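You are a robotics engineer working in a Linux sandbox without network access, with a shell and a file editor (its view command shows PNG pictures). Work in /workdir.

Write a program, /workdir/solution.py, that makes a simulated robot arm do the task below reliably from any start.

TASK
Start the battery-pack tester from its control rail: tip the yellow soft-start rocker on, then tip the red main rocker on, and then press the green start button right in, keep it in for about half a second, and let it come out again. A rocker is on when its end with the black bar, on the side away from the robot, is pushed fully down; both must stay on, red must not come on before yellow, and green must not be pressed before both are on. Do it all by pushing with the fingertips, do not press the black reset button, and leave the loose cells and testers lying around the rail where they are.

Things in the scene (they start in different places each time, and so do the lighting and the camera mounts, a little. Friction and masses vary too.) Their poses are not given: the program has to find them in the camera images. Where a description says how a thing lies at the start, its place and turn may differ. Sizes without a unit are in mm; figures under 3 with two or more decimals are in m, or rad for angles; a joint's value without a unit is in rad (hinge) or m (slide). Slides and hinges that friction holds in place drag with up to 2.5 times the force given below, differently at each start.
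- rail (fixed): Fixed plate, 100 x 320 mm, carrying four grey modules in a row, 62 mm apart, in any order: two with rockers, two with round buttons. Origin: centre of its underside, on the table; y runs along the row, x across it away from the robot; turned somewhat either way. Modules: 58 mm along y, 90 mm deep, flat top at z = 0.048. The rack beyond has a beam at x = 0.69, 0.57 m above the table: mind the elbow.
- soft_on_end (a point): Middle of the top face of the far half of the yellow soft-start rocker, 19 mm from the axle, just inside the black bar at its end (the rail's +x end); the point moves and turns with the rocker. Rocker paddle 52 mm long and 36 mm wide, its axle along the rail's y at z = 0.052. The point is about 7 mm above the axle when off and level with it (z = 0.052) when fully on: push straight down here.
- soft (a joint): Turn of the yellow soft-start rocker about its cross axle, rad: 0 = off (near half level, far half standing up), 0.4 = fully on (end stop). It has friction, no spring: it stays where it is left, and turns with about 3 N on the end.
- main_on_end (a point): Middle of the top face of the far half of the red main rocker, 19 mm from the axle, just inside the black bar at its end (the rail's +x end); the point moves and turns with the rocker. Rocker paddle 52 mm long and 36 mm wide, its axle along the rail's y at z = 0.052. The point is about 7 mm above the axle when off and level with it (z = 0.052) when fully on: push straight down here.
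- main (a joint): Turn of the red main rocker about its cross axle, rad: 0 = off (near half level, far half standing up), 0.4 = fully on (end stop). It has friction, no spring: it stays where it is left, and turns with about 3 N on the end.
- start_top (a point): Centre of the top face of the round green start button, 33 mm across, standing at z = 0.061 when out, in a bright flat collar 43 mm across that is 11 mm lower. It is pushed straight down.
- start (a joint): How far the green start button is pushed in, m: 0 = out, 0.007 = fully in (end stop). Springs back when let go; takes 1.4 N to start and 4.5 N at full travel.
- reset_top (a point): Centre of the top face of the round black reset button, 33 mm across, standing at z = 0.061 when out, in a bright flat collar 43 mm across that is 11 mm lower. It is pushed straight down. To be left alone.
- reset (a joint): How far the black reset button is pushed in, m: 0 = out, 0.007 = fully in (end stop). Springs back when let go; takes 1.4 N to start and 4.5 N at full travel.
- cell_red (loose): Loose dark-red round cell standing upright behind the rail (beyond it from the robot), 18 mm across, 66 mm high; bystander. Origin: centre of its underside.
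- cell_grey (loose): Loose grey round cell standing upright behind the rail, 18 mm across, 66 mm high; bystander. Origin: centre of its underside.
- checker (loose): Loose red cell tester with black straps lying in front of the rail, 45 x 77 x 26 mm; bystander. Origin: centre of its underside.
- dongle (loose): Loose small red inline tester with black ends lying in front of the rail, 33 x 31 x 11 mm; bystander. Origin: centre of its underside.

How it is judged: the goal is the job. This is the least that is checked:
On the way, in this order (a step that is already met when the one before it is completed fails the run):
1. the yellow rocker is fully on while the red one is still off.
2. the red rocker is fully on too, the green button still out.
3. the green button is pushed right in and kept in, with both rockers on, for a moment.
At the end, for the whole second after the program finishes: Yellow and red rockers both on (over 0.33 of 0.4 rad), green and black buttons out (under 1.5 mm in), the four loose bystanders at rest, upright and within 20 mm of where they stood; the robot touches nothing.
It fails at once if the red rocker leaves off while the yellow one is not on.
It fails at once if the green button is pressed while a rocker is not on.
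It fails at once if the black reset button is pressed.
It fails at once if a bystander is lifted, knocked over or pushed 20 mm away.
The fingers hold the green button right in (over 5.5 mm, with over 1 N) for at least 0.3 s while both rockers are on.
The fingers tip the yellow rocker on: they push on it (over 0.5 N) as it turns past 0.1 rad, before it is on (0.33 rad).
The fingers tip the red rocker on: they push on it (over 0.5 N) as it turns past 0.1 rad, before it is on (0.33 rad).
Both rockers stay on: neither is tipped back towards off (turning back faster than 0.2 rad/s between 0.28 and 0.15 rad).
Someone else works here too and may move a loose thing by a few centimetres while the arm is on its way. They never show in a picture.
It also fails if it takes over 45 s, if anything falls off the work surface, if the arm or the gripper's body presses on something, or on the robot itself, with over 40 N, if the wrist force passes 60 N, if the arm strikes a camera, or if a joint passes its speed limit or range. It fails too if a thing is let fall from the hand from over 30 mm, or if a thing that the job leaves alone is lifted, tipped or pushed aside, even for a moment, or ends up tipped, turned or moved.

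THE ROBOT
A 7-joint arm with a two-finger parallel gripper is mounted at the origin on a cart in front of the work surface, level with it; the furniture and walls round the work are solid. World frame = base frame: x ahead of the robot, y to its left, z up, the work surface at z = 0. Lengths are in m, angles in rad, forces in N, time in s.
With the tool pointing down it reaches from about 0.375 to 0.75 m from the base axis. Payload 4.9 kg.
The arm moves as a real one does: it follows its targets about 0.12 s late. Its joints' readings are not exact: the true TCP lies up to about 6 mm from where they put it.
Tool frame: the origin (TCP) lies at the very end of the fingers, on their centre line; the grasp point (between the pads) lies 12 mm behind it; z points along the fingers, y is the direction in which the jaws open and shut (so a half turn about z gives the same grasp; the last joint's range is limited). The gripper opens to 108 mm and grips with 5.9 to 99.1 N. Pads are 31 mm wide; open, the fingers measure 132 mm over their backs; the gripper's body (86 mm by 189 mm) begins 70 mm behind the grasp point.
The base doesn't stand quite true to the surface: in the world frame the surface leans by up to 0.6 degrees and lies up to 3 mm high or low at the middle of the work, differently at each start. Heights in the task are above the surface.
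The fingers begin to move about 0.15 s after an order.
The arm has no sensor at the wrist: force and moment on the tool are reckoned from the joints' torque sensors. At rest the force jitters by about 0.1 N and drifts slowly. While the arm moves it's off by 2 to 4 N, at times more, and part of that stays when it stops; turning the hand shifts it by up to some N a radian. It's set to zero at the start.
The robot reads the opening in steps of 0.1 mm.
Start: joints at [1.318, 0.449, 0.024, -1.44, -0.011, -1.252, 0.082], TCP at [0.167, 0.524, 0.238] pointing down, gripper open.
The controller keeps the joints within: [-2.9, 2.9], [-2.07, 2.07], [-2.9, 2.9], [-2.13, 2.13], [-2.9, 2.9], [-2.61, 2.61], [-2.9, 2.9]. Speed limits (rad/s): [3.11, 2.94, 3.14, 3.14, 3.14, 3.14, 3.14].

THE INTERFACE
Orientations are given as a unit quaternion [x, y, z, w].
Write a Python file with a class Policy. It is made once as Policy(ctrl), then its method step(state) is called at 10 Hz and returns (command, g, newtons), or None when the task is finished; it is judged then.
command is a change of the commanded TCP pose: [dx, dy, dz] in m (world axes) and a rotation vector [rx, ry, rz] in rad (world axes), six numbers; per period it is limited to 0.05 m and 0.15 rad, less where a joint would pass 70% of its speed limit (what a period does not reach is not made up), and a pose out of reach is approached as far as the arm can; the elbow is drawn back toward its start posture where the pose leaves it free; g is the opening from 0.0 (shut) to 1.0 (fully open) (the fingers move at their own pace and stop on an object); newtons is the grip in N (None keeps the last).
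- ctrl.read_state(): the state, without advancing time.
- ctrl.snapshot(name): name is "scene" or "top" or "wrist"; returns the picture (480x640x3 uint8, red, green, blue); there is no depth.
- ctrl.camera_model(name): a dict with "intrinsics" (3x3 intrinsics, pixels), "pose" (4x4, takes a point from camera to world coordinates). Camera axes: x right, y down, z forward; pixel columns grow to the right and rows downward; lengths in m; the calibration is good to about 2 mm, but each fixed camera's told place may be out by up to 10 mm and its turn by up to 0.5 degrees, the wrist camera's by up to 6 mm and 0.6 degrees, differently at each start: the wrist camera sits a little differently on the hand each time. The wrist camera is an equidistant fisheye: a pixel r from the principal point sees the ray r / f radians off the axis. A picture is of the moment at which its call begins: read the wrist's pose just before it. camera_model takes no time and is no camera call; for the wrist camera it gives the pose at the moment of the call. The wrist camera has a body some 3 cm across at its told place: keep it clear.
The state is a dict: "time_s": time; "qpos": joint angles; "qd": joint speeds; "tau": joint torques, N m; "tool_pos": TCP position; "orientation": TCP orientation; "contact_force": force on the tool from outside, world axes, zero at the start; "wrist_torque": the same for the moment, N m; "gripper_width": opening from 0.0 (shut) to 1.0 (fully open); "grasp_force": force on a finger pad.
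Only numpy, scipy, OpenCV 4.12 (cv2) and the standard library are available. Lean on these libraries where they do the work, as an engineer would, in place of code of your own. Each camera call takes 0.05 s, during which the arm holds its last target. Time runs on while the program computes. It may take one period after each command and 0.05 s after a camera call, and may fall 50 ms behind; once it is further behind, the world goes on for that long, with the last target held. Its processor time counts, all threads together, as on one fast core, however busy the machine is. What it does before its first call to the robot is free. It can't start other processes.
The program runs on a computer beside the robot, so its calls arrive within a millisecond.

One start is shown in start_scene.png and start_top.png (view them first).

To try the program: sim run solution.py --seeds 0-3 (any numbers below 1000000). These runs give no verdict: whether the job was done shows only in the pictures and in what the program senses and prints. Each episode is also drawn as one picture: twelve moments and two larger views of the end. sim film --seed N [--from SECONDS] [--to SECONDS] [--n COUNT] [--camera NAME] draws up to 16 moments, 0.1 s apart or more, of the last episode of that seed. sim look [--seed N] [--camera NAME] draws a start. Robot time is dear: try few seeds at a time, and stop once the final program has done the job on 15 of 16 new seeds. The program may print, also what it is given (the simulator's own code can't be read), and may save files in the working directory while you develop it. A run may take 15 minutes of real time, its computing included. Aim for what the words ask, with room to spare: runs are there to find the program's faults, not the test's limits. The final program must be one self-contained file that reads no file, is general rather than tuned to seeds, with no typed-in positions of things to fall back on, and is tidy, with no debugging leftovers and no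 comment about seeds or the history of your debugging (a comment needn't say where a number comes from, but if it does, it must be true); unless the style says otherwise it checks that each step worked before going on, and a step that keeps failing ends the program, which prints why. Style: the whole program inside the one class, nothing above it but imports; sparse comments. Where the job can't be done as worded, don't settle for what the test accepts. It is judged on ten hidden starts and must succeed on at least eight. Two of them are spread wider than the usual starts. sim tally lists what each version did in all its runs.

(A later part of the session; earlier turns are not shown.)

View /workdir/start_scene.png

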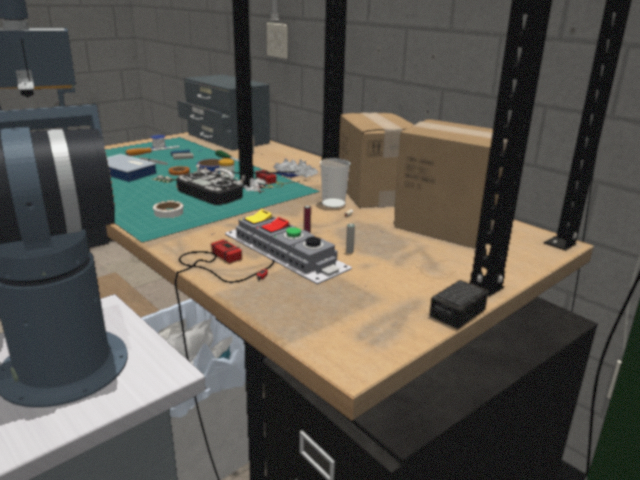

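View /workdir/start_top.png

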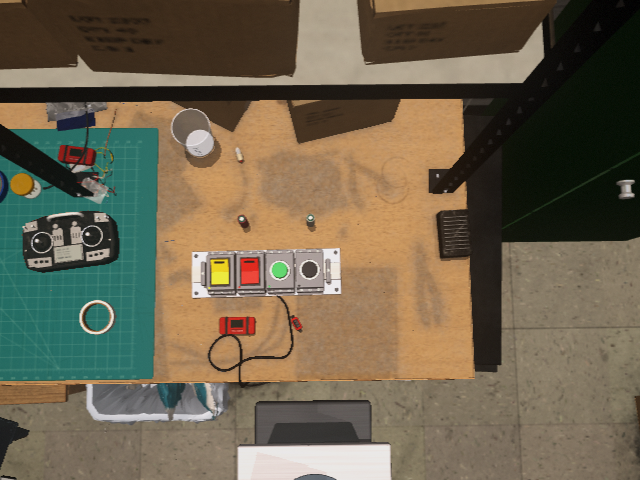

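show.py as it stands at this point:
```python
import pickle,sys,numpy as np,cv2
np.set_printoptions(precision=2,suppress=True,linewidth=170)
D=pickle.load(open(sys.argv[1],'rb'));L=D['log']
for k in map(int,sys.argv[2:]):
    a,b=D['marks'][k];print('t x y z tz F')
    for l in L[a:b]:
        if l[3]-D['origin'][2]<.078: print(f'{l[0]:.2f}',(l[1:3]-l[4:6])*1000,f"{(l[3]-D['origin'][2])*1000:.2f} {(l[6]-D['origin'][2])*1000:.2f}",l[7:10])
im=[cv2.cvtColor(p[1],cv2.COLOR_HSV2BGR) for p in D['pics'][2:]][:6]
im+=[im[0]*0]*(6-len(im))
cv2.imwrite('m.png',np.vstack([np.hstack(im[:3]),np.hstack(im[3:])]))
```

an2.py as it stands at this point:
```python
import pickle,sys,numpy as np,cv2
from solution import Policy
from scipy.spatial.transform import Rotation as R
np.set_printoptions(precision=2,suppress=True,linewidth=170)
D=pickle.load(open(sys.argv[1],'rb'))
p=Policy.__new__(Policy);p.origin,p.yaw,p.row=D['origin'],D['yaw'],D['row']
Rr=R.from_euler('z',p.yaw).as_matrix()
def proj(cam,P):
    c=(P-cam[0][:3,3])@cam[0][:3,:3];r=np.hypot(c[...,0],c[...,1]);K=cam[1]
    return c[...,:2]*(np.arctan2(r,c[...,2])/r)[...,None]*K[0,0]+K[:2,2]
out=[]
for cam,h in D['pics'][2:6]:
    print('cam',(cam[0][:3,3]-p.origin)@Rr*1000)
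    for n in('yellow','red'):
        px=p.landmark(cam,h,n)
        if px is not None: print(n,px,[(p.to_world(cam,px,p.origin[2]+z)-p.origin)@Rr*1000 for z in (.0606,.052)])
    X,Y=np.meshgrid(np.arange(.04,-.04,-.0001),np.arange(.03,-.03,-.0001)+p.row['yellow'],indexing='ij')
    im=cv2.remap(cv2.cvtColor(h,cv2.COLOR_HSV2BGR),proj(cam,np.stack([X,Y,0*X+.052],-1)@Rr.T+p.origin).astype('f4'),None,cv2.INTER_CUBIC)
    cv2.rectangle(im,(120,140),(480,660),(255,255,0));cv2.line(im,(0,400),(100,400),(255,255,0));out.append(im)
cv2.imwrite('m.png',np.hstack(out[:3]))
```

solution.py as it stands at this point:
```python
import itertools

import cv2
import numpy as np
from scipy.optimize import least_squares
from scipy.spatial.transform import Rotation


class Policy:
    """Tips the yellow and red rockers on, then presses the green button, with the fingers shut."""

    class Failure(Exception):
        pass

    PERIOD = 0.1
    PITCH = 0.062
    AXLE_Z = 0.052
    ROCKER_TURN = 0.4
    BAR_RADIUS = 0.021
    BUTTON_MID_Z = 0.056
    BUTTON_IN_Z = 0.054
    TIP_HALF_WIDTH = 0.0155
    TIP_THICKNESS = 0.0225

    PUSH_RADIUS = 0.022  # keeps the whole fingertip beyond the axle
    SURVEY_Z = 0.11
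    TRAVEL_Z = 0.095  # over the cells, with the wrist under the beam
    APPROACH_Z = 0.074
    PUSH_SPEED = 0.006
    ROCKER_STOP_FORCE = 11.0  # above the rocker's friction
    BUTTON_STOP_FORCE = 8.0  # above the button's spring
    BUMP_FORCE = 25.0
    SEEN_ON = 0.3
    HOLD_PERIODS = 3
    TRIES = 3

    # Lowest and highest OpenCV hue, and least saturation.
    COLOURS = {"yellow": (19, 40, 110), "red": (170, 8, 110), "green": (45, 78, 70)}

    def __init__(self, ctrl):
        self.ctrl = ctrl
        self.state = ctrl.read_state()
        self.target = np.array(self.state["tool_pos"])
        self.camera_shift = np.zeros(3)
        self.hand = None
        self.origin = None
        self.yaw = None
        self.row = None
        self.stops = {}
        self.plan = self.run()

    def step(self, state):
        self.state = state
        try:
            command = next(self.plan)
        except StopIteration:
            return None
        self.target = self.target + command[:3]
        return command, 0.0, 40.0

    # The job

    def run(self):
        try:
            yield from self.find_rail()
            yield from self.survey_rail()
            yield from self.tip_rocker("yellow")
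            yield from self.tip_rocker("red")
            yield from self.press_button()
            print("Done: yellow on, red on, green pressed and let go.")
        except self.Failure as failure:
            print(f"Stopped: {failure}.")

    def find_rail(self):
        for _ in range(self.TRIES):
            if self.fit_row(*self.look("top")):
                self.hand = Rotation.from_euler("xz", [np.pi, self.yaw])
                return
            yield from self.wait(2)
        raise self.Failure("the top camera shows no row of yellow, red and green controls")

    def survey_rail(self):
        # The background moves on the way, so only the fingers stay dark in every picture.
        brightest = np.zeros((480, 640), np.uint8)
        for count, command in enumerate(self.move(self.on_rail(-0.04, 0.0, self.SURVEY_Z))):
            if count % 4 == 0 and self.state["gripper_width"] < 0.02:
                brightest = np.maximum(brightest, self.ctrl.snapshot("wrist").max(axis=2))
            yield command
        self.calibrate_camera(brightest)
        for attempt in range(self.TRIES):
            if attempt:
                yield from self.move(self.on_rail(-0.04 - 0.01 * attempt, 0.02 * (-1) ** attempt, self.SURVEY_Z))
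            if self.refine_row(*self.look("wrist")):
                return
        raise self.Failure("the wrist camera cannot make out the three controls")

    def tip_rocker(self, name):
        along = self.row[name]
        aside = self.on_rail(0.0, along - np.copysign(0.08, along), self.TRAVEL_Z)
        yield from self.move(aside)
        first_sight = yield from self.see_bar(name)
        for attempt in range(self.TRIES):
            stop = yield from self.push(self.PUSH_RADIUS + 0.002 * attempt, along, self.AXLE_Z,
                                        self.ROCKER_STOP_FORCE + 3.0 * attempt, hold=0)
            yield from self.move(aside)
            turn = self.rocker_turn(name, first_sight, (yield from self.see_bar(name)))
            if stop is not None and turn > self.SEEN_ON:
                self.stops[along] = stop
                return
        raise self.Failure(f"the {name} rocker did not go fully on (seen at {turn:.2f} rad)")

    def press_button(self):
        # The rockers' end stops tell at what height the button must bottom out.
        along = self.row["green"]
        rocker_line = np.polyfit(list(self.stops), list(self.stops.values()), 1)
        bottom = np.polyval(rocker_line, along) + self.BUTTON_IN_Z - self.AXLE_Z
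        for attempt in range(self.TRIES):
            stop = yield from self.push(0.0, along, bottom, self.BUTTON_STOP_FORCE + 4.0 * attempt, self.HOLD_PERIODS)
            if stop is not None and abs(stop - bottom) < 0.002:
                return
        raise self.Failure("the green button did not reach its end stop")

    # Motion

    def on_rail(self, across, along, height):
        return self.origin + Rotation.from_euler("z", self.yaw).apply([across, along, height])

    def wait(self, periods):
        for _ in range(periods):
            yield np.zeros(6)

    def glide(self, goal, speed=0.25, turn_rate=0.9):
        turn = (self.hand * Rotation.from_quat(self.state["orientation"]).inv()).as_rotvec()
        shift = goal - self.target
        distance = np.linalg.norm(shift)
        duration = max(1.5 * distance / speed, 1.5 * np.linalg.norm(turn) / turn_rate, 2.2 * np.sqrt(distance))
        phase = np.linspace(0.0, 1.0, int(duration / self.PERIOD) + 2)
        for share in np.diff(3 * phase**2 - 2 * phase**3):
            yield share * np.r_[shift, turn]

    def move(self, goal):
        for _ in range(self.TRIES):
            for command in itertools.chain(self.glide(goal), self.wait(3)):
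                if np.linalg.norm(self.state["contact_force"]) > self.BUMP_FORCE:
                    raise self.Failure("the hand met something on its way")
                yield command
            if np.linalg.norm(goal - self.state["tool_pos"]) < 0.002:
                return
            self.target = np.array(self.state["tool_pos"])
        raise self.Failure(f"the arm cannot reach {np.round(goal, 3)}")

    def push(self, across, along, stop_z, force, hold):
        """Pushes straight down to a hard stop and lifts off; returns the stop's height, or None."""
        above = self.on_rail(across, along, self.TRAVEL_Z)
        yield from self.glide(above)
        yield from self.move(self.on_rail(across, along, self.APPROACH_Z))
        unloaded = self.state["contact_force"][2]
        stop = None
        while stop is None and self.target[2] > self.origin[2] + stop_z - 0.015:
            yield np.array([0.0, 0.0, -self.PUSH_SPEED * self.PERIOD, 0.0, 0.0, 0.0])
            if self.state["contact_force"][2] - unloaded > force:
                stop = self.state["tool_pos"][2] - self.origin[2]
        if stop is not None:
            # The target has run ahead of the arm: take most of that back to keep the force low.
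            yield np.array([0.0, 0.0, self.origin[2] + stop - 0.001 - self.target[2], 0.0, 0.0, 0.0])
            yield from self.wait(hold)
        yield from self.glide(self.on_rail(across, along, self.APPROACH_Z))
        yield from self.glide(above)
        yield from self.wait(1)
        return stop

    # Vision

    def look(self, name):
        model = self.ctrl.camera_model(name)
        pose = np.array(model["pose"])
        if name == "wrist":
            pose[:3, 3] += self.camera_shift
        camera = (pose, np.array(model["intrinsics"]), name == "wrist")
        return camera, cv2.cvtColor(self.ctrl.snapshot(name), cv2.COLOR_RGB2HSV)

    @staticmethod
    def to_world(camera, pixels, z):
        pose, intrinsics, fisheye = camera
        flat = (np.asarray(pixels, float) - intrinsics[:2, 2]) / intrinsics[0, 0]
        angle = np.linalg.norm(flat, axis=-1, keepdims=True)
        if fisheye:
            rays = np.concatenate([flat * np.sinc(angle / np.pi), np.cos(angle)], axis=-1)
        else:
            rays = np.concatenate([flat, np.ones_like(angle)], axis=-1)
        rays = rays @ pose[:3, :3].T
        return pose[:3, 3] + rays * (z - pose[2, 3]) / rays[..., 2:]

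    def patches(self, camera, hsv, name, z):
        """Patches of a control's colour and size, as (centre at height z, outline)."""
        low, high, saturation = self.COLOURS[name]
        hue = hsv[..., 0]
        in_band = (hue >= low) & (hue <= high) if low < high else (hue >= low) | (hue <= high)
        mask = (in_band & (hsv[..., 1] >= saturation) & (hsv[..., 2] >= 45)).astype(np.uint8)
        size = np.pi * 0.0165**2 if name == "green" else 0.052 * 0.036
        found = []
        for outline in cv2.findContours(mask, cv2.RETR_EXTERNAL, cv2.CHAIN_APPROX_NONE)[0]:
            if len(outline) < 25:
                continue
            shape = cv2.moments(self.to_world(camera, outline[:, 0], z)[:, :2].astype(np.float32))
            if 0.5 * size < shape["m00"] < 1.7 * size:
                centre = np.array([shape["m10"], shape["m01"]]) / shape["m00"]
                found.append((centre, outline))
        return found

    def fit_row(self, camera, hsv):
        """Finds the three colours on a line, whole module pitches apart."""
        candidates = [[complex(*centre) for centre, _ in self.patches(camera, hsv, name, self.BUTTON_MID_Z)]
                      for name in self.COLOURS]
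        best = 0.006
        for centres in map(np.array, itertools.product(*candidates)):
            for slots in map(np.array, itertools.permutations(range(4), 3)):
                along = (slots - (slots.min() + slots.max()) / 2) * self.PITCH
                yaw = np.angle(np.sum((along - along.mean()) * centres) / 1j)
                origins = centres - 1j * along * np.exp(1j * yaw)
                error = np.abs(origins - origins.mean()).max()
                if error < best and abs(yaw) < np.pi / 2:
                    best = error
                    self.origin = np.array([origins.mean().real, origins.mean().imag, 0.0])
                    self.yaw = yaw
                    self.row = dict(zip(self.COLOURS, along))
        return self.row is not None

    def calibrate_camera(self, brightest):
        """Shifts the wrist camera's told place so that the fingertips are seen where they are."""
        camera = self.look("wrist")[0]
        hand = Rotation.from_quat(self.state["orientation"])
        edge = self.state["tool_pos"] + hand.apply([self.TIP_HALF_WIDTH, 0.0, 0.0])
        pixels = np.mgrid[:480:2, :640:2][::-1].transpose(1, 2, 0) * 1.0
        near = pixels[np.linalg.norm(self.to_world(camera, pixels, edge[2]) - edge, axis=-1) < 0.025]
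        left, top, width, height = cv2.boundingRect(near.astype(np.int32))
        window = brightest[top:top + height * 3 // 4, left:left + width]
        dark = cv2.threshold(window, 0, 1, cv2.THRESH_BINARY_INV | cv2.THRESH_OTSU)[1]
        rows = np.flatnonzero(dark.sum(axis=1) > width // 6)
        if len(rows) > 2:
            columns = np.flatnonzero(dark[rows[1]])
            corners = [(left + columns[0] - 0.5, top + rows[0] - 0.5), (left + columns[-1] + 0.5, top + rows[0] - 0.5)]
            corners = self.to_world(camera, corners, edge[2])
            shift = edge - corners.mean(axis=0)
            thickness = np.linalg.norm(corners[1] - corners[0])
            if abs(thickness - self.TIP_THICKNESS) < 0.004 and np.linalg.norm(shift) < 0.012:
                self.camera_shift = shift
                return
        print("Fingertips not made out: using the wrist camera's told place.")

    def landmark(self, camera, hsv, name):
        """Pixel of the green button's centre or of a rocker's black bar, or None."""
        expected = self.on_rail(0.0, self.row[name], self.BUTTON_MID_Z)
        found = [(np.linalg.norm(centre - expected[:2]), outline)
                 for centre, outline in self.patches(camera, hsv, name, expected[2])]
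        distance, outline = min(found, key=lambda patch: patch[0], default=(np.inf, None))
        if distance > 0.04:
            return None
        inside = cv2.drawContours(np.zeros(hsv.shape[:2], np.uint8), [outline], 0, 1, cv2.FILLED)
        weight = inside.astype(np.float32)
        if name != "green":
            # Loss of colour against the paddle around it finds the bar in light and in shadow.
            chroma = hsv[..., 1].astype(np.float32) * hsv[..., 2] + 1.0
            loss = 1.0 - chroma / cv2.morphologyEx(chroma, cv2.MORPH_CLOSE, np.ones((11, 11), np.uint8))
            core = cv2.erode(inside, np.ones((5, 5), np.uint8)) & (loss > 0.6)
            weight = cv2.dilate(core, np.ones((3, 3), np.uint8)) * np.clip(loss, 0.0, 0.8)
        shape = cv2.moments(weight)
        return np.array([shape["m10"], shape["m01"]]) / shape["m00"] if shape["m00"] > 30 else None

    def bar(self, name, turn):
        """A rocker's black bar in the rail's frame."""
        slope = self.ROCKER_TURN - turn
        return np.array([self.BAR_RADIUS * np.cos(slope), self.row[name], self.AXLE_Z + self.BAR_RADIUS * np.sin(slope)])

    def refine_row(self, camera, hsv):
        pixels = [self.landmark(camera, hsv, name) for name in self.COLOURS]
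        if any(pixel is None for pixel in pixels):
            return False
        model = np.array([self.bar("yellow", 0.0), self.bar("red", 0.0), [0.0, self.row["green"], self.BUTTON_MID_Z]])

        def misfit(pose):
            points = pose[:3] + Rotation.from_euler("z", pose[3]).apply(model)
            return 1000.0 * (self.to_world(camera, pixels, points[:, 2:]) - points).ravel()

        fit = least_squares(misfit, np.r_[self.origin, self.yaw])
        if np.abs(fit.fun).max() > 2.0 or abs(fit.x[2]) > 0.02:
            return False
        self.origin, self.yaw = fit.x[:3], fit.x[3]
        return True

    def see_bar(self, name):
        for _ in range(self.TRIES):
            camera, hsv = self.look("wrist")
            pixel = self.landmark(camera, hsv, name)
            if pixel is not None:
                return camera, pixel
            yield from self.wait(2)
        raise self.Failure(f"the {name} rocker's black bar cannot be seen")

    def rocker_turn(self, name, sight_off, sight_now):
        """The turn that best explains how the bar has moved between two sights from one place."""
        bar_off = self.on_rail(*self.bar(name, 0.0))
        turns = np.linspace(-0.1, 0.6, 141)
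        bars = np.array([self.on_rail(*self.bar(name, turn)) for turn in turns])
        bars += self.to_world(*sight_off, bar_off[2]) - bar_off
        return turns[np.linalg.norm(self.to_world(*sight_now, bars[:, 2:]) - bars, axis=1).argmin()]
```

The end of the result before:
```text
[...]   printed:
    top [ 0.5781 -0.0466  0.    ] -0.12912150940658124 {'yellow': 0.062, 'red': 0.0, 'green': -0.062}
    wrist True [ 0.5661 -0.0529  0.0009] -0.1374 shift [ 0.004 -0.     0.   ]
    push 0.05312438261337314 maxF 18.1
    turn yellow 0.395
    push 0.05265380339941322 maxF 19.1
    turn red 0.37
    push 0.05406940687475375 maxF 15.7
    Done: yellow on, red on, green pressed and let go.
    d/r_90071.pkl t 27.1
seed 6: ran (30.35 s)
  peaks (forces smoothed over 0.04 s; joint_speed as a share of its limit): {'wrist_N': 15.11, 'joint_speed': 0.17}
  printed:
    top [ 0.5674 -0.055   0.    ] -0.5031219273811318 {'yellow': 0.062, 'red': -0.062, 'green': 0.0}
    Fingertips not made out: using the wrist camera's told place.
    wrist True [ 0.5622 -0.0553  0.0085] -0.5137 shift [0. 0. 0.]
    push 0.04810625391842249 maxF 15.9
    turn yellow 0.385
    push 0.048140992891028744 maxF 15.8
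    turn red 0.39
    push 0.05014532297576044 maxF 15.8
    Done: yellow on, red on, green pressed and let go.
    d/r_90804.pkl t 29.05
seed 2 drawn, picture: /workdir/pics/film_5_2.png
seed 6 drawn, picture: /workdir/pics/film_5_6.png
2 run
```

```bash
cd /workdir; python3 show.py d/r_90804.pkl 2 | tail -32; python3 -c "
import pickle,cv2,numpy as np
cv2.imwrite('m2.png',cv2.resize(np.hstack([pickle.load(open(f'd/r_{k}.pkl','rb'))['br'][190:330,250:390] for k in (90804,90071)]),None,fx=5,fy=5,interpolation=0))"
```

View /workdir/m2.png

View /workdir/pics/film_5_6.png

```text
25.65 [0.05 0.02] 62.66 61.40 [ 0.59 -4.14  1.44]
25.75 [0.05 0.01] 62.06 60.80 [ 0.46 -4.16  1.59]
25.85 [0.05 0.01] 61.47 60.20 [ 0.42 -4.16  1.43]
25.95 [0.05 0.02] 60.86 59.60 [ 0.33 -4.33  1.39]
26.05 [0.05 0.02] 60.27 59.00 [ 0.4  -4.38  1.38]
26.15 [0.05 0.02] 59.66 58.40 [ 0.23 -4.21  1.15]
26.25 [0.05 0.01] 59.06 57.80 [ 0.55 -4.09  1.26]
26.35 [0.04 0.02] 58.46 57.20 [ 0.47 -4.39  1.42]
26.45 [0.05 0.02] 57.86 56.60 [ 0.4  -4.41  1.  ]
26.55 [0.06 0.01] 57.28 56.00 [ 0.17 -4.15  2.55]
26.65 [0.05 0.01] 56.75 55.40 [-0.01 -3.87  2.8 ]
26.75 [0.06 0.02] 56.16 54.80 [ 0.14 -4.01  3.16]
26.85 [0.05 0.01] 55.54 54.20 [ 0.05 -3.85  3.47]
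26.95 [0.05 0.01] 54.93 53.60 [ 0.02 -3.76  3.66]
27.05 [0.05 0.02] 54.32 53.00 [-0.16 -4.14  4.2 ]
27.15 [0.05 0.02] 53.72 52.40 [-0.12 -4.06  4.08]
27.25 [0.05 0.02] 53.12 51.80 [-0.27 -3.93  4.73]
27.35 [0.04 0.03] 52.52 51.20 [-0.15 -4.09  5.  ]
27.45 [0.04 0.02] 51.92 50.60 [-0.31 -3.92  5.25]
27.55 [0.04 0.03] 51.32 50.00 [-0.31 -3.56  5.52]
27.65 [0.04 0.02] 50.72 49.40 [-0.3  -3.64  5.8 ]
27.75 [0.05 0.02] 50.15 49.15 [-1.22 -3.2   9.66]
27.85 [0.05 0.02] 50.03 49.15 [-2.49 -2.5  14.45]
27.95 [0.06 0.01] 50.02 49.15 [-2.88 -2.58 15.78]
28.05 [0.05 0.02] 50.00 49.15 [-3.2  -2.35 15.67]
28.15 [0.06 0.02] 50.01 53.03 [-3.23 -2.4  15.83]
28.25 [0.03 0.02] 50.04 61.57 [-1.08 -2.69 14.03]
28.35 [-0.02  0.02] 52.12 70.12 [ 3.34 -3.18  3.31]
28.45 [-0.74  0.01] 59.42 74.00 [ 0.29 -3.6  -1.06]
28.55 [-0.56 -0.03] 68.21 77.28 [ 0.62 -4.05 -0.4 ]
28.65 [0.1  0.06] 73.87 84.50 [ 0.84 -4.3  -0.84]
28.75 [-0.33  0.26] 77.42 91.72 [ 0.66 -4.82 -1.92]
```

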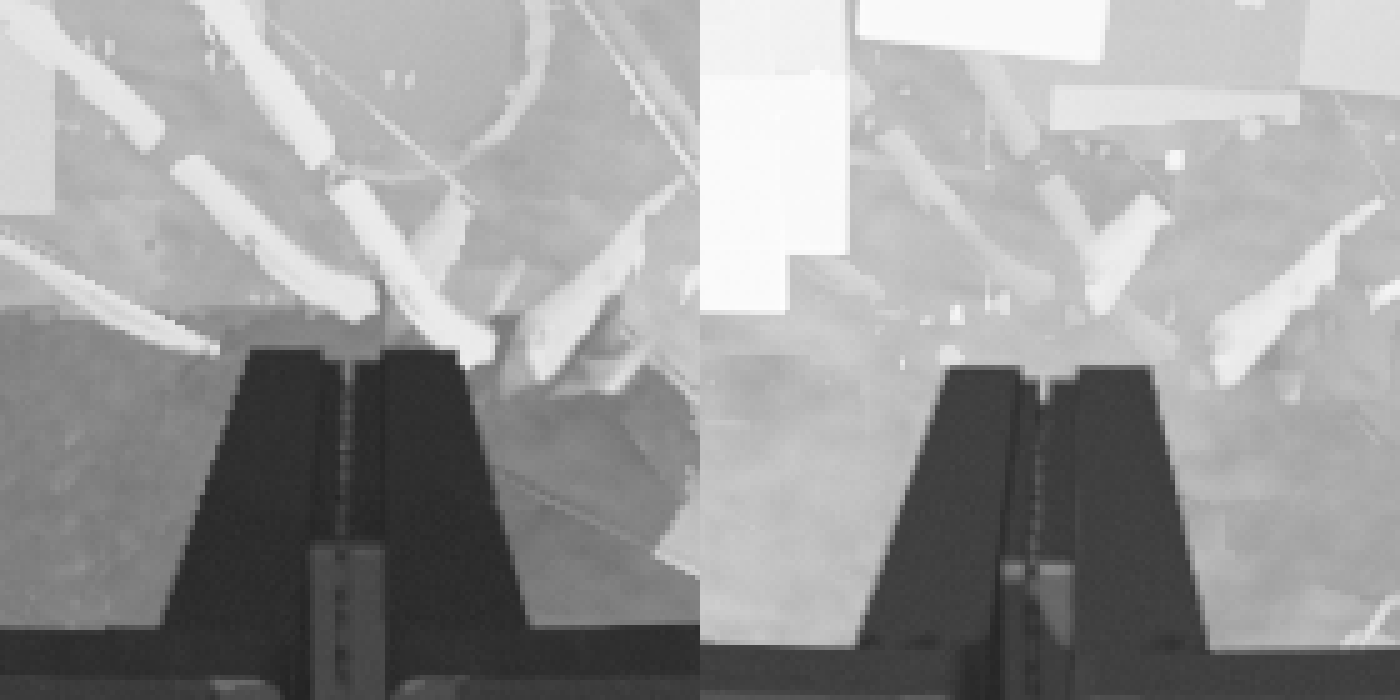

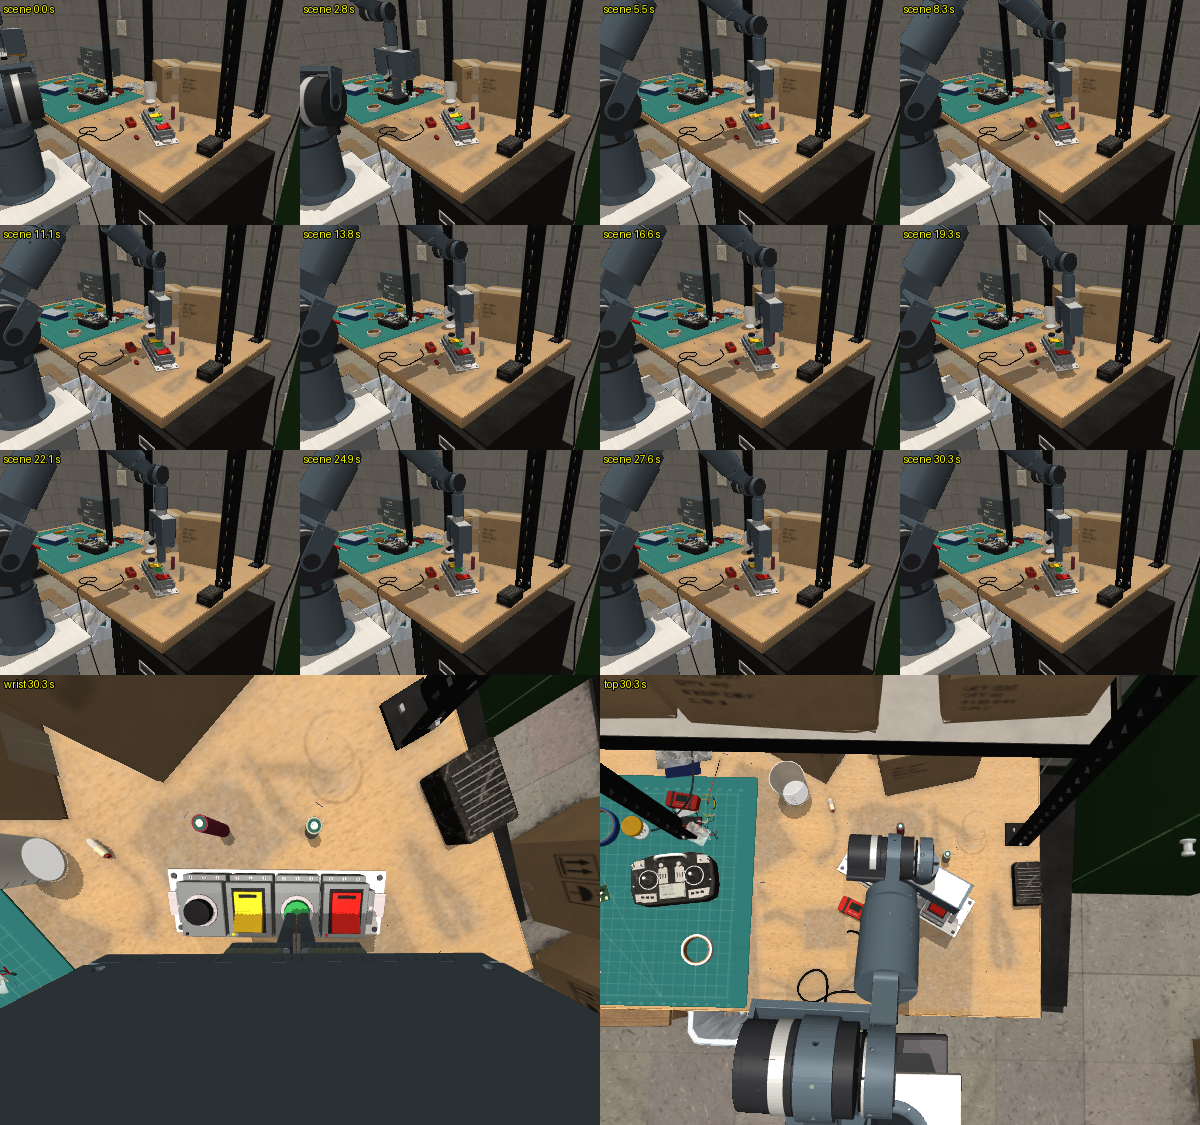

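```bash
cd /workdir; python3 - <<'E'
s=open('solution.py').read()
def sub(a,b):
    global s
    assert a in s,a
    s=s.replace(a,b)
sub('''        window = brightest[top:top + height * 3 // 4, left:left + width]
        dark = cv2.threshold(window, 0, 1, cv2.THRESH_BINARY_INV | cv2.THRESH_OTSU)[1]
''','''        window = brightest[top:top + height, left:left + width]
        dark = window < 1.5 * np.percentile(window, 12)
''')
sub('"yellow": (19, 40, 110), "red": (170, 8, 110), "green": (45, 78, 70)','"yellow": (19, 40, 90), "red": (168, 8, 100), "green": (42, 80, 65)')
sub("cv2.RETR_EXTERNAL","cv2.RETR_LIST")
sub('''            if len(outline) < 25:
''','''            is_hole = cv2.contourArea(outline, oriented=True) > 0
            if is_hole or len(outline) < 25:
''')
sub('''                    raise self.Failure("the hand met''','''                    yield np.r_[self.state["tool_pos"] - self.target, 0.0, 0.0, 0.0]
                    raise self.Failure("the hand met''')
open('solution.py','w').write(s)
E
cat > stress.py <<'E'
import pickle,glob,numpy as np,cv2,time,sys
from solution import Policy
np.set_printoptions(precision=4,suppress=True,linewidth=170)
G=[(1,1,1),(.55,.55,.55),(1.35,1.35,1.35),(1.12,1,.8),(.85,1,1.15),(1.35,1.25,1.0),(.6,.68,.8)]
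def tint(h,g): return cv2.cvtColor(np.clip(cv2.cvtColor(h,cv2.COLOR_HSV2RGB)*np.array(g),0,255).astype('u1'),cv2.COLOR_RGB2HSV)
for f in sorted(glob.glob('d/r_*.pkl')):
    D=pickle.load(open(f,'rb'));res=[]
    for g in G:
        p=Policy.__new__(Policy);p.row=None;P=[(c,tint(h,g)) for c,h in D['pics']]
        if not p.fit_row(*P[0]): res.append('TOP');continue
        if not p.refine_row(*P[2]): res.append('WR');continue
        t=[]
        for n,i in(('yellow',3),('red',5)):
            a,b=[(P[j][0],p.landmark(*P[j],n)) for j in(i,i+1)]
            t.append('BAR' if a[1] is None or b[1] is None else f'{p.rocker_turn(n,a,b):.2f}')
        res.append(f"{np.linalg.norm(p.origin-D['origin'])*1000:.1f}/"+'/'.join(t))
    print(f,*res)
E
python3 stress.py
python3 - <<'E'
import pickle,numpy as np
L=pickle.load(open('/workdir/d/p_0.529.pkl','rb'));S=[l for l in L if l[0]=='scene'][3];m=S[2];tp=S[1]['tool_pos']
for px in[(288,216),(284,32),(280,10)]:
    d=m['pose'][:3,:3]@np.linalg.solve(m['intrinsics'],[*px,1]);o=m['pose'][:3,3];t=(tp-o)[:2]@d[:2]/(d[:2]@d[:2]);print(o+t*d,tp)
E
```

```text
d/r_90071.pkl 0.1/0.40/0.37 1.5/0.40/0.37 0.1/0.38/0.38 0.1/0.40/0.38 0.1/0.39/0.37 TOP 0.7/0.40/0.37
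d/r_90804.pkl 0.0/0.39/0.39 0.0/0.39/0.39 0.0/0.40/0.38 0.1/0.39/0.39 0.0/0.37/0.39 0.0/0.40/0.38 0.0/0.38/0.39
d/r_92469.pkl 0.6/0.39/0.00 0.6/0.39/0.00 0.6/0.39/0.00 0.7/0.39/0.00 0.6/0.38/0.00 TOP 0.6/0.39/0.00
[0.52843543 0.05694567 0.09725137] [0.52901225 0.05647027 0.10035522]
[0.53212023 0.05388518 0.45361729] [0.52901225 0.05647027 0.10035522]
[0.52768816 0.05755952 0.49052705] [0.52901225 0.05647027 0.10035522]
```

```bash
cd /workdir; python3 - <<'E'
s=open('solution.py').read()
def sub(a,b):
    global s
    assert a in s,a
    s=s.replace(a,b)
sub('''        for _ in range(self.TRIES):
            if self.fit_row(*self.look("top")):''','''        for strictness in (1.0, 1.6, 0.7):
            if self.fit_row(*self.look("top"), strictness):''')
sub("def patches(self, camera, hsv, name, z):","def patches(self, camera, hsv, name, z, strictness=1.0):")
sub("hsv[..., 1] >= saturation)","hsv[..., 1] >= strictness * saturation)")
sub("def fit_row(self, camera, hsv):","def fit_row(self, camera, hsv, strictness):")
sub("name, self.BUTTON_MID_Z)]\n","name, self.BUTTON_MID_Z, strictness)]\n")
open('solution.py','w').write(s)
E
sed -i 's/if not p.fit_row(\*P\[0\]):/if not any(p.fit_row(*P[0],k) for k in (1,1.6,.7)):/' stress.py; python3 stress.py
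cat solution.py dbg_tail.py > dbg.py; sim run dbg.py --seeds 100-103
```

```text
d/r_90071.pkl 0.1/0.40/0.37 1.5/0.40/0.37 0.1/0.38/0.38 0.1/0.40/0.38 0.1/0.39/0.37 0.1/0.39/0.38 0.7/0.40/0.37
d/r_90804.pkl 0.0/0.39/0.39 0.0/0.39/0.39 0.0/0.40/0.38 0.1/0.39/0.39 0.0/0.37/0.39 0.0/0.40/0.38 0.0/0.38/0.39
d/r_92469.pkl 0.6/0.39/0.00 0.6/0.39/0.00 0.6/0.39/0.00 0.7/0.39/0.00 0.6/0.38/0.00 0.7/0.39/0.00 0.6/0.39/0.00
seed 100: ran (28.55 s)
  peaks (forces smoothed over 0.04 s; joint_speed as a share of its limit): {'wrist_N': 17.49, 'joint_speed': 0.14}
  printed:
    top [0.535  0.1126 0.    ] -0.03414172915967381 {'yellow': -0.031, 'red': -0.093, 'green': 0.093}
    wrist True [0.5378 0.1223 0.0022] -0.0479 shift [ 0.0045 -0.0013 -0.    ]
    push 0.05154034780467192 maxF 18.1
    turn yellow 0.36
    push 0.051536516293756246 maxF 18.6
    turn red 0.36
    push 0.05361841366675014 maxF 13.2
    Done: yellow on, red on, green pressed and let go.
    d/r_89220.pkl t 27.25
seed 101: ran (29.55 s)
  peaks (forces smoothed over 0.04 s; joint_speed as a share of its limit): {'wrist_N': 19.37, 'joint_speed': 0.16}
  printed:
    top [ 0.5552 -0.0449  0.    ] -0.3801423012995354 {'yellow': -0.062, 'red': 0.062, 'green': 0.0}
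    wrist True [ 0.5523 -0.0467  0.0026] -0.3805 shift [ 0.0037 -0.0015  0.    ]
    push 0.050156975212383825 maxF 19.2
    turn yellow 0.37
    push 0.0503050381636551 maxF 17.2
    turn red 0.405
    push 0.05195170828514309 maxF 18.2
    Done: yellow on, red on, green pressed and let go.
    d/r_88055.pkl t 28.25
seed 102: ran (25.0 s)
  peaks (forces smoothed over 0.04 s; joint_speed as a share of its limit): {'wrist_N': 23.55, 'joint_speed': 0.15}
  printed:
    top [0.4638 0.0578 0.    ] 0.23488080940518563 {'yellow': -0.093, 'red': -0.031, 'green': 0.093}
    wrist True [ 0.4501  0.048  -0.0047] 0.2216 shift [-0.003  -0.0018  0.    ]
    push 0.056874219843957956 maxF 21.8
    turn yellow 0.355
    push 0.05709832171554823 maxF 21.5
    turn red 0.365
    push 0.059517823568255586 maxF 24.1
    Done: yellow on, red on, green pressed and let go.
    d/r_92282.pkl t 23.7
seed 103: ran (28.5 s)
  peaks (forces smoothed over 0.04 s; joint_speed as a share of its limit): {'wrist_N': 18.58, 'joint_speed': 0.16}
  printed:
    top [0.6253 0.0038 0.    ] 0.414096603070464 {'yellow': -0.062, 'red': 0.062, 'green': 0.0}
    wrist True [ 0.6224 -0.0184  0.0001] 0.4019 shift [0.0019 0.0028 0.    ]
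    push 0.05273800804345945 maxF 18.6
    turn yellow 0.365
    push 0.05244762248670119 maxF 11.4
    turn red 0.325
    push 0.05436835391543027 maxF 11.6
    Done: yellow on, red on, green pressed and let go.
    d/r_89418.pkl t 27.2
seed 100 drawn, picture: /workdir/pics/film_9_100.png
seed 101 drawn, picture: /workdir/pics/film_9_101.png
seed 102 drawn, picture: /workdir/pics/film_9_102.png
seed 103 drawn, picture: /workdir/pics/film_9_103.png
4 run
```

```bash
cd /workdir; python3 show.py d/r_92282.pkl 2 | tail -18; python3 show.py d/r_89418.pkl 0 | tail -30;python3 show.py d/r_89418.pkl 1 | tail -45;  python3 show.py d/r_89418.pkl 2 | tail -25; sed -i "s/D\['pics'\]\[2:6\]/[D['pics'][i] for i in eval(sys.argv[3])]/; s/p.row\['yellow'\]/p.row[sys.argv[2]]/" an2.py; python3 an2.py d/r_89418.pkl red 2,5,6
```

View /workdir/m.png

```text
21.70 [0.07 0.04] 63.91 62.60 [-0.32  1.31  3.38]
21.80 [0.07 0.05] 63.31 62.00 [-0.28  1.62  3.7 ]
21.90 [0.06 0.06] 62.70 61.40 [-0.52  1.69  3.7 ]
22.00 [0.06 0.07] 62.10 60.80 [-0.5   1.77  4.16]
22.10 [0.07 0.06] 61.50 60.20 [-0.55  1.98  4.59]
22.20 [0.07 0.08] 60.90 59.60 [-0.47  1.7   4.63]
22.30 [0.07 0.08] 60.31 59.00 [-0.5   1.9   4.99]
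22.40 [0.08 0.08] 59.71 58.40 [-0.88  2.26  7.62]
22.50 [0.08 0.09] 59.52 58.52 [-3.04  2.67 19.21]
22.60 [0.09 0.08] 59.43 58.52 [-4.37  2.84 24.12]
22.70 [0.09 0.09] 59.44 58.52 [-4.11  2.59 23.78]
22.80 [0.09 0.08] 59.46 58.52 [-4.18  2.88 23.25]
22.90 [0.09 0.09] 59.46 62.53 [-4.16  2.67 22.67]
23.00 [0.07 0.08] 59.55 69.99 [-1.34  3.52 17.54]
23.10 [0.02 0.07] 61.71 74.00 [3.55 1.73 2.5 ]
23.20 [-0.56 -0.17] 67.76 77.28 [0.48 0.79 0.01]
23.30 [-0.6  -0.16] 73.08 84.50 [ 0.72  0.77 -0.56]
23.40 [-0.5  -0.11] 77.27 91.72 [ 0.45  0.05 -1.  ]
9.05 [0.08 0.19] 64.31 62.60 [-0.11 -1.51  0.06]
9.15 [0.08 0.2 ] 63.71 62.00 [-0.24 -1.69  0.05]
9.25 [0.08 0.19] 63.11 61.40 [ 0.05 -1.2   0.2 ]
9.35 [0.09 0.2 ] 62.52 60.80 [-0.3  -1.33  1.02]
9.45 [0.17 0.17] 62.29 60.20 [-1.58 -0.71  4.41]
9.55 [0.32 0.24] 61.81 59.60 [-0.95 -0.33  4.59]
9.65 [0.52 0.33] 61.13 59.00 [-0.45 -0.04  4.85]
9.75 [0.71 0.41] 60.51 58.40 [ 0.01 -0.1   5.35]
9.85 [0.85 0.47] 59.95 57.80 [ 0.11 -0.04  5.21]
9.95 [1.   0.53] 59.41 57.20 [0.19 0.15 5.31]
10.05 [1.13 0.58] 58.84 56.60 [ 0.46 -0.15  5.4 ]
10.15 [1.26 0.65] 58.28 56.00 [1.   0.3  5.43]
10.25 [1.37 0.68] 57.71 55.40 [0.79 0.37 4.97]
10.35 [1.48 0.74] 57.13 54.80 [1.34 0.68 5.31]
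10.45 [1.57 0.78] 56.55 54.20 [1.62 0.52 5.31]
10.55 [1.65 0.8 ] 55.97 53.60 [1.89 0.64 5.22]
10.65 [1.74 0.85] 55.39 53.00 [1.82 0.67 5.29]
10.75 [1.8  0.88] 54.79 52.40 [2.11 0.86 5.01]
10.85 [1.85 0.89] 54.20 51.80 [2.07 0.75 4.99]
10.95 [1.9  0.91] 53.61 51.20 [2.24 0.94 5.17]
11.05 [1.96 0.94] 53.04 50.60 [2.45 1.27 5.75]
11.15 [1.97 0.94] 52.81 50.00 [ 0.9   1.49 11.07]
11.25 [1.98 0.92] 52.74 51.74 [-0.5   1.94 15.83]
11.35 [1.99 0.93] 52.70 55.22 [-1.84  2.43 18.57]
11.45 [1.93 0.95] 52.86 62.87 [3.07 0.64 5.41]
11.55 [-1.09  0.53] 54.07 70.52 [-1.92 -1.16 -1.48]
11.65 [-1.14  0.14] 60.73 74.00 [-0.78 -1.56 -1.82]
11.75 [0.07 0.08] 69.35 77.28 [-0.79 -1.33 -0.37]
11.85 [0.42 0.14] 74.51 84.50 [-1.08 -1.45 -0.23]
11.95 [-0.14  0.22] 77.85 91.72 [-1.04 -1.67 -1.54]
15.65 [-0.03 -0.01] 73.93 72.80 [-1.24 -1.54 -0.73]
15.75 [0.19 0.12] 73.86 72.20 [-1.13 -1.47 -0.75]
15.85 [0.27 0.17] 73.70 71.60 [-1.1  -1.43 -0.61]
15.95 [0.39 0.19] 73.46 71.00 [-1.11 -1.55 -0.56]
16.05 [0.34 0.2 ] 72.75 70.40 [-1.12 -1.61 -0.6 ]
16.15 [0.2  0.22] 71.84 69.80 [-1.06 -1.25 -0.38]
16.25 [0.12 0.22] 71.04 69.20 [-1.   -1.11 -0.29]
16.35 [0.11 0.21] 70.37 68.60 [-0.84 -1.64 -0.14]
16.45 [0.1 0.2] 69.75 68.00 [-0.91 -1.66 -0.27]
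16.55 [0.09 0.2 ] 69.13 67.40 [-1.08 -1.56 -0.07]
16.65 [0.09 0.2 ] 68.53 66.80 [-1.14 -1.83 -0.06]
16.75 [0.09 0.2 ] 67.91 66.20 [-1.05 -1.67  0.22]
16.85 [0.09 0.2 ] 67.32 65.60 [-1.56 -1.85  0.42]
16.95 [0.09 0.19] 66.72 65.00 [-1.3  -1.62  0.1 ]
17.05 [0.09 0.19] 66.11 64.40 [-1.48 -1.99  0.01]
17.15 [0.09 0.18] 65.51 63.80 [-1.43 -1.73 -0.01]
17.25 [0.09 0.18] 64.92 63.20 [-1.22 -1.76 -0.23]
17.35 [0.08 0.22] 64.31 62.60 [-0.93 -1.64  0.09]
17.45 [0.08 0.22] 63.71 62.00 [-0.99 -1.56 -0.1 ]
17.55 [0.08 0.21] 63.10 61.40 [-1.22 -1.38 -0.09]
17.65 [0.08 0.21] 62.51 60.80 [-1.51 -1.37  0.25]
17.75 [0.09 0.2 ] 61.92 60.20 [-1.11 -1.37  0.26]
17.85 [0.16 0.19] 61.45 59.60 [-1.37 -1.16  2.86]
17.95 [0.29 0.27] 60.99 59.00 [-1.11 -0.43  3.09]
18.05 [0.45 0.33] 60.39 58.40 [-0.3  -0.51  3.43]
18.15 [0.6 0.4] 59.77 57.80 [ 0.4  -0.02  3.36]
18.25 [0.74 0.46] 59.17 57.20 [1.13 0.36 3.51]
18.35 [0.83 0.49] 58.59 56.60 [2.29 0.2  3.74]
18.45 [0.91 0.53] 58.00 56.00 [3.18 0.55 3.99]
18.55 [0.55 0.37] 57.30 55.40 [2.92 0.34 4.05]
18.65 [0.27 0.24] 56.57 54.80 [2.47 0.18 4.08]
18.75 [0.15 0.17] 55.90 54.20 [2.76 0.31 4.15]
18.85 [0.06 0.13] 55.27 53.60 [2.22 0.02 3.84]
18.95 [0.03 0.12] 54.67 53.00 [2.13 0.01 3.63]
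19.05 [0.02 0.12] 54.07 52.40 [ 2.11 -0.18  3.84]
19.15 [0.02 0.12] 53.48 51.80 [2.39 0.25 3.55]
19.25 [0.07 0.14] 52.90 51.20 [2.21 0.09 4.01]
19.35 [0.11 0.15] 52.45 51.45 [ 1.24  0.63 10.52]
19.45 [0.12 0.14] 52.44 54.97 [ 0.58  0.84 11.43]
19.55 [0.1  0.14] 52.46 62.72 [1.71 0.83 9.34]
19.65 [-2.24 -0.18] 53.73 70.48 [-0.92 -0.78 -1.13]
19.75 [-2.15 -0.31] 60.48 74.00 [-0.28 -0.68 -1.28]
19.85 [-0.49  0.05] 69.32 77.28 [-0.64 -0.93 -0.03]
19.95 [0.1 0.2] 74.59 84.50 [-0.57 -0.8  -0.61]
20.05 [-0.34  0.13] 77.95 91.72 [-0.71 -1.04 -1.31]
24.50 [0.08 0.27] 62.51 60.80 [-1.94 -0.76 -0.24]
24.60 [0.07 0.28] 61.89 60.20 [-1.77 -1.08 -0.59]
24.70 [0.08 0.28] 61.34 59.60 [-2.08 -1.29  0.6 ]
24.80 [0.08 0.28] 60.82 59.00 [-1.99 -1.05  1.02]
24.90 [0.09 0.27] 60.22 58.40 [-2.15 -1.08  1.47]
25.00 [0.1  0.28] 59.60 57.80 [-2.26 -0.85  1.9 ]
25.10 [0.1  0.28] 58.98 57.20 [-2.24 -0.72  2.29]
25.20 [0.11 0.28] 58.38 56.60 [-2.44 -0.58  2.69]
25.30 [0.12 0.27] 57.79 56.00 [-2.26 -0.47  2.78]
25.40 [0.12 0.28] 57.18 55.40 [-2.34 -0.09  2.73]
25.50 [0.12 0.27] 56.59 54.80 [-2.32 -0.23  3.32]
25.60 [0.13 0.27] 55.98 54.20 [-2.53  0.32  3.76]
25.70 [0.13 0.27] 55.38 53.60 [-2.57  0.26  3.57]
25.80 [0.14 0.27] 54.79 53.00 [-2.5   0.35  4.33]
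25.90 [0.15 0.27] 54.37 53.37 [-3.42  1.39 11.06]
26.00 [0.15 0.27] 54.35 53.37 [-4.43  1.54 11.62]
26.10 [0.15 0.27] 54.36 53.37 [-4.25  1.56 11.46]
26.20 [0.15 0.27] 54.36 53.37 [-4.18  1.42 11.45]
26.30 [0.15 0.27] 54.35 56.59 [-4.25  1.69 11.37]
26.40 [0.13 0.27] 54.38 63.68 [-2.58  1.36 10.36]
26.50 [0.08 0.24] 56.01 70.78 [1.26 2.52 2.18]
26.60 [-0.5   0.08] 62.11 74.00 [-1.1  -0.92 -1.12]
26.70 [-0.67  0.01] 69.37 77.28 [-1.3  -0.18 -1.43]
26.80 [-0.02  0.1 ] 74.21 84.50 [-1.93 -0.92 -1.89]
26.90 [-0.34  0.03] 77.75 91.72 [-1.62 -0.85 -2.33]
cam [ 49.21  17.93 300.16]
yellow [443.86 191.99] [array([ 19.36, -61.87,  60.6 ]), array([ 18.29, -64.73,  52.  ])]
red [257.78 188.7 ] [array([19.36, 61.94, 60.6 ]), array([18.29, 63.52, 52.  ])]
cam [ 77.8  -19.43 284.95]
yellow [389.65 231.89] [array([ 23.19, -60.13,  60.6 ]), array([ 21.1, -61.7,  52. ])]
red [200.09 234.78] [array([19.93, 61.34, 60.6 ]), array([17.71, 64.44, 52.  ])]
cam [ 78.23 -18.91 285.15]
yellow [390.54 232.41] [array([ 23.21, -60.3 ,  60.6 ]), array([ 21.1 , -61.88,  52.  ])]
red [203.83 230.29] [array([23.16, 59.07, 60.6 ]), array([21.05, 62.05, 52.  ])]
```

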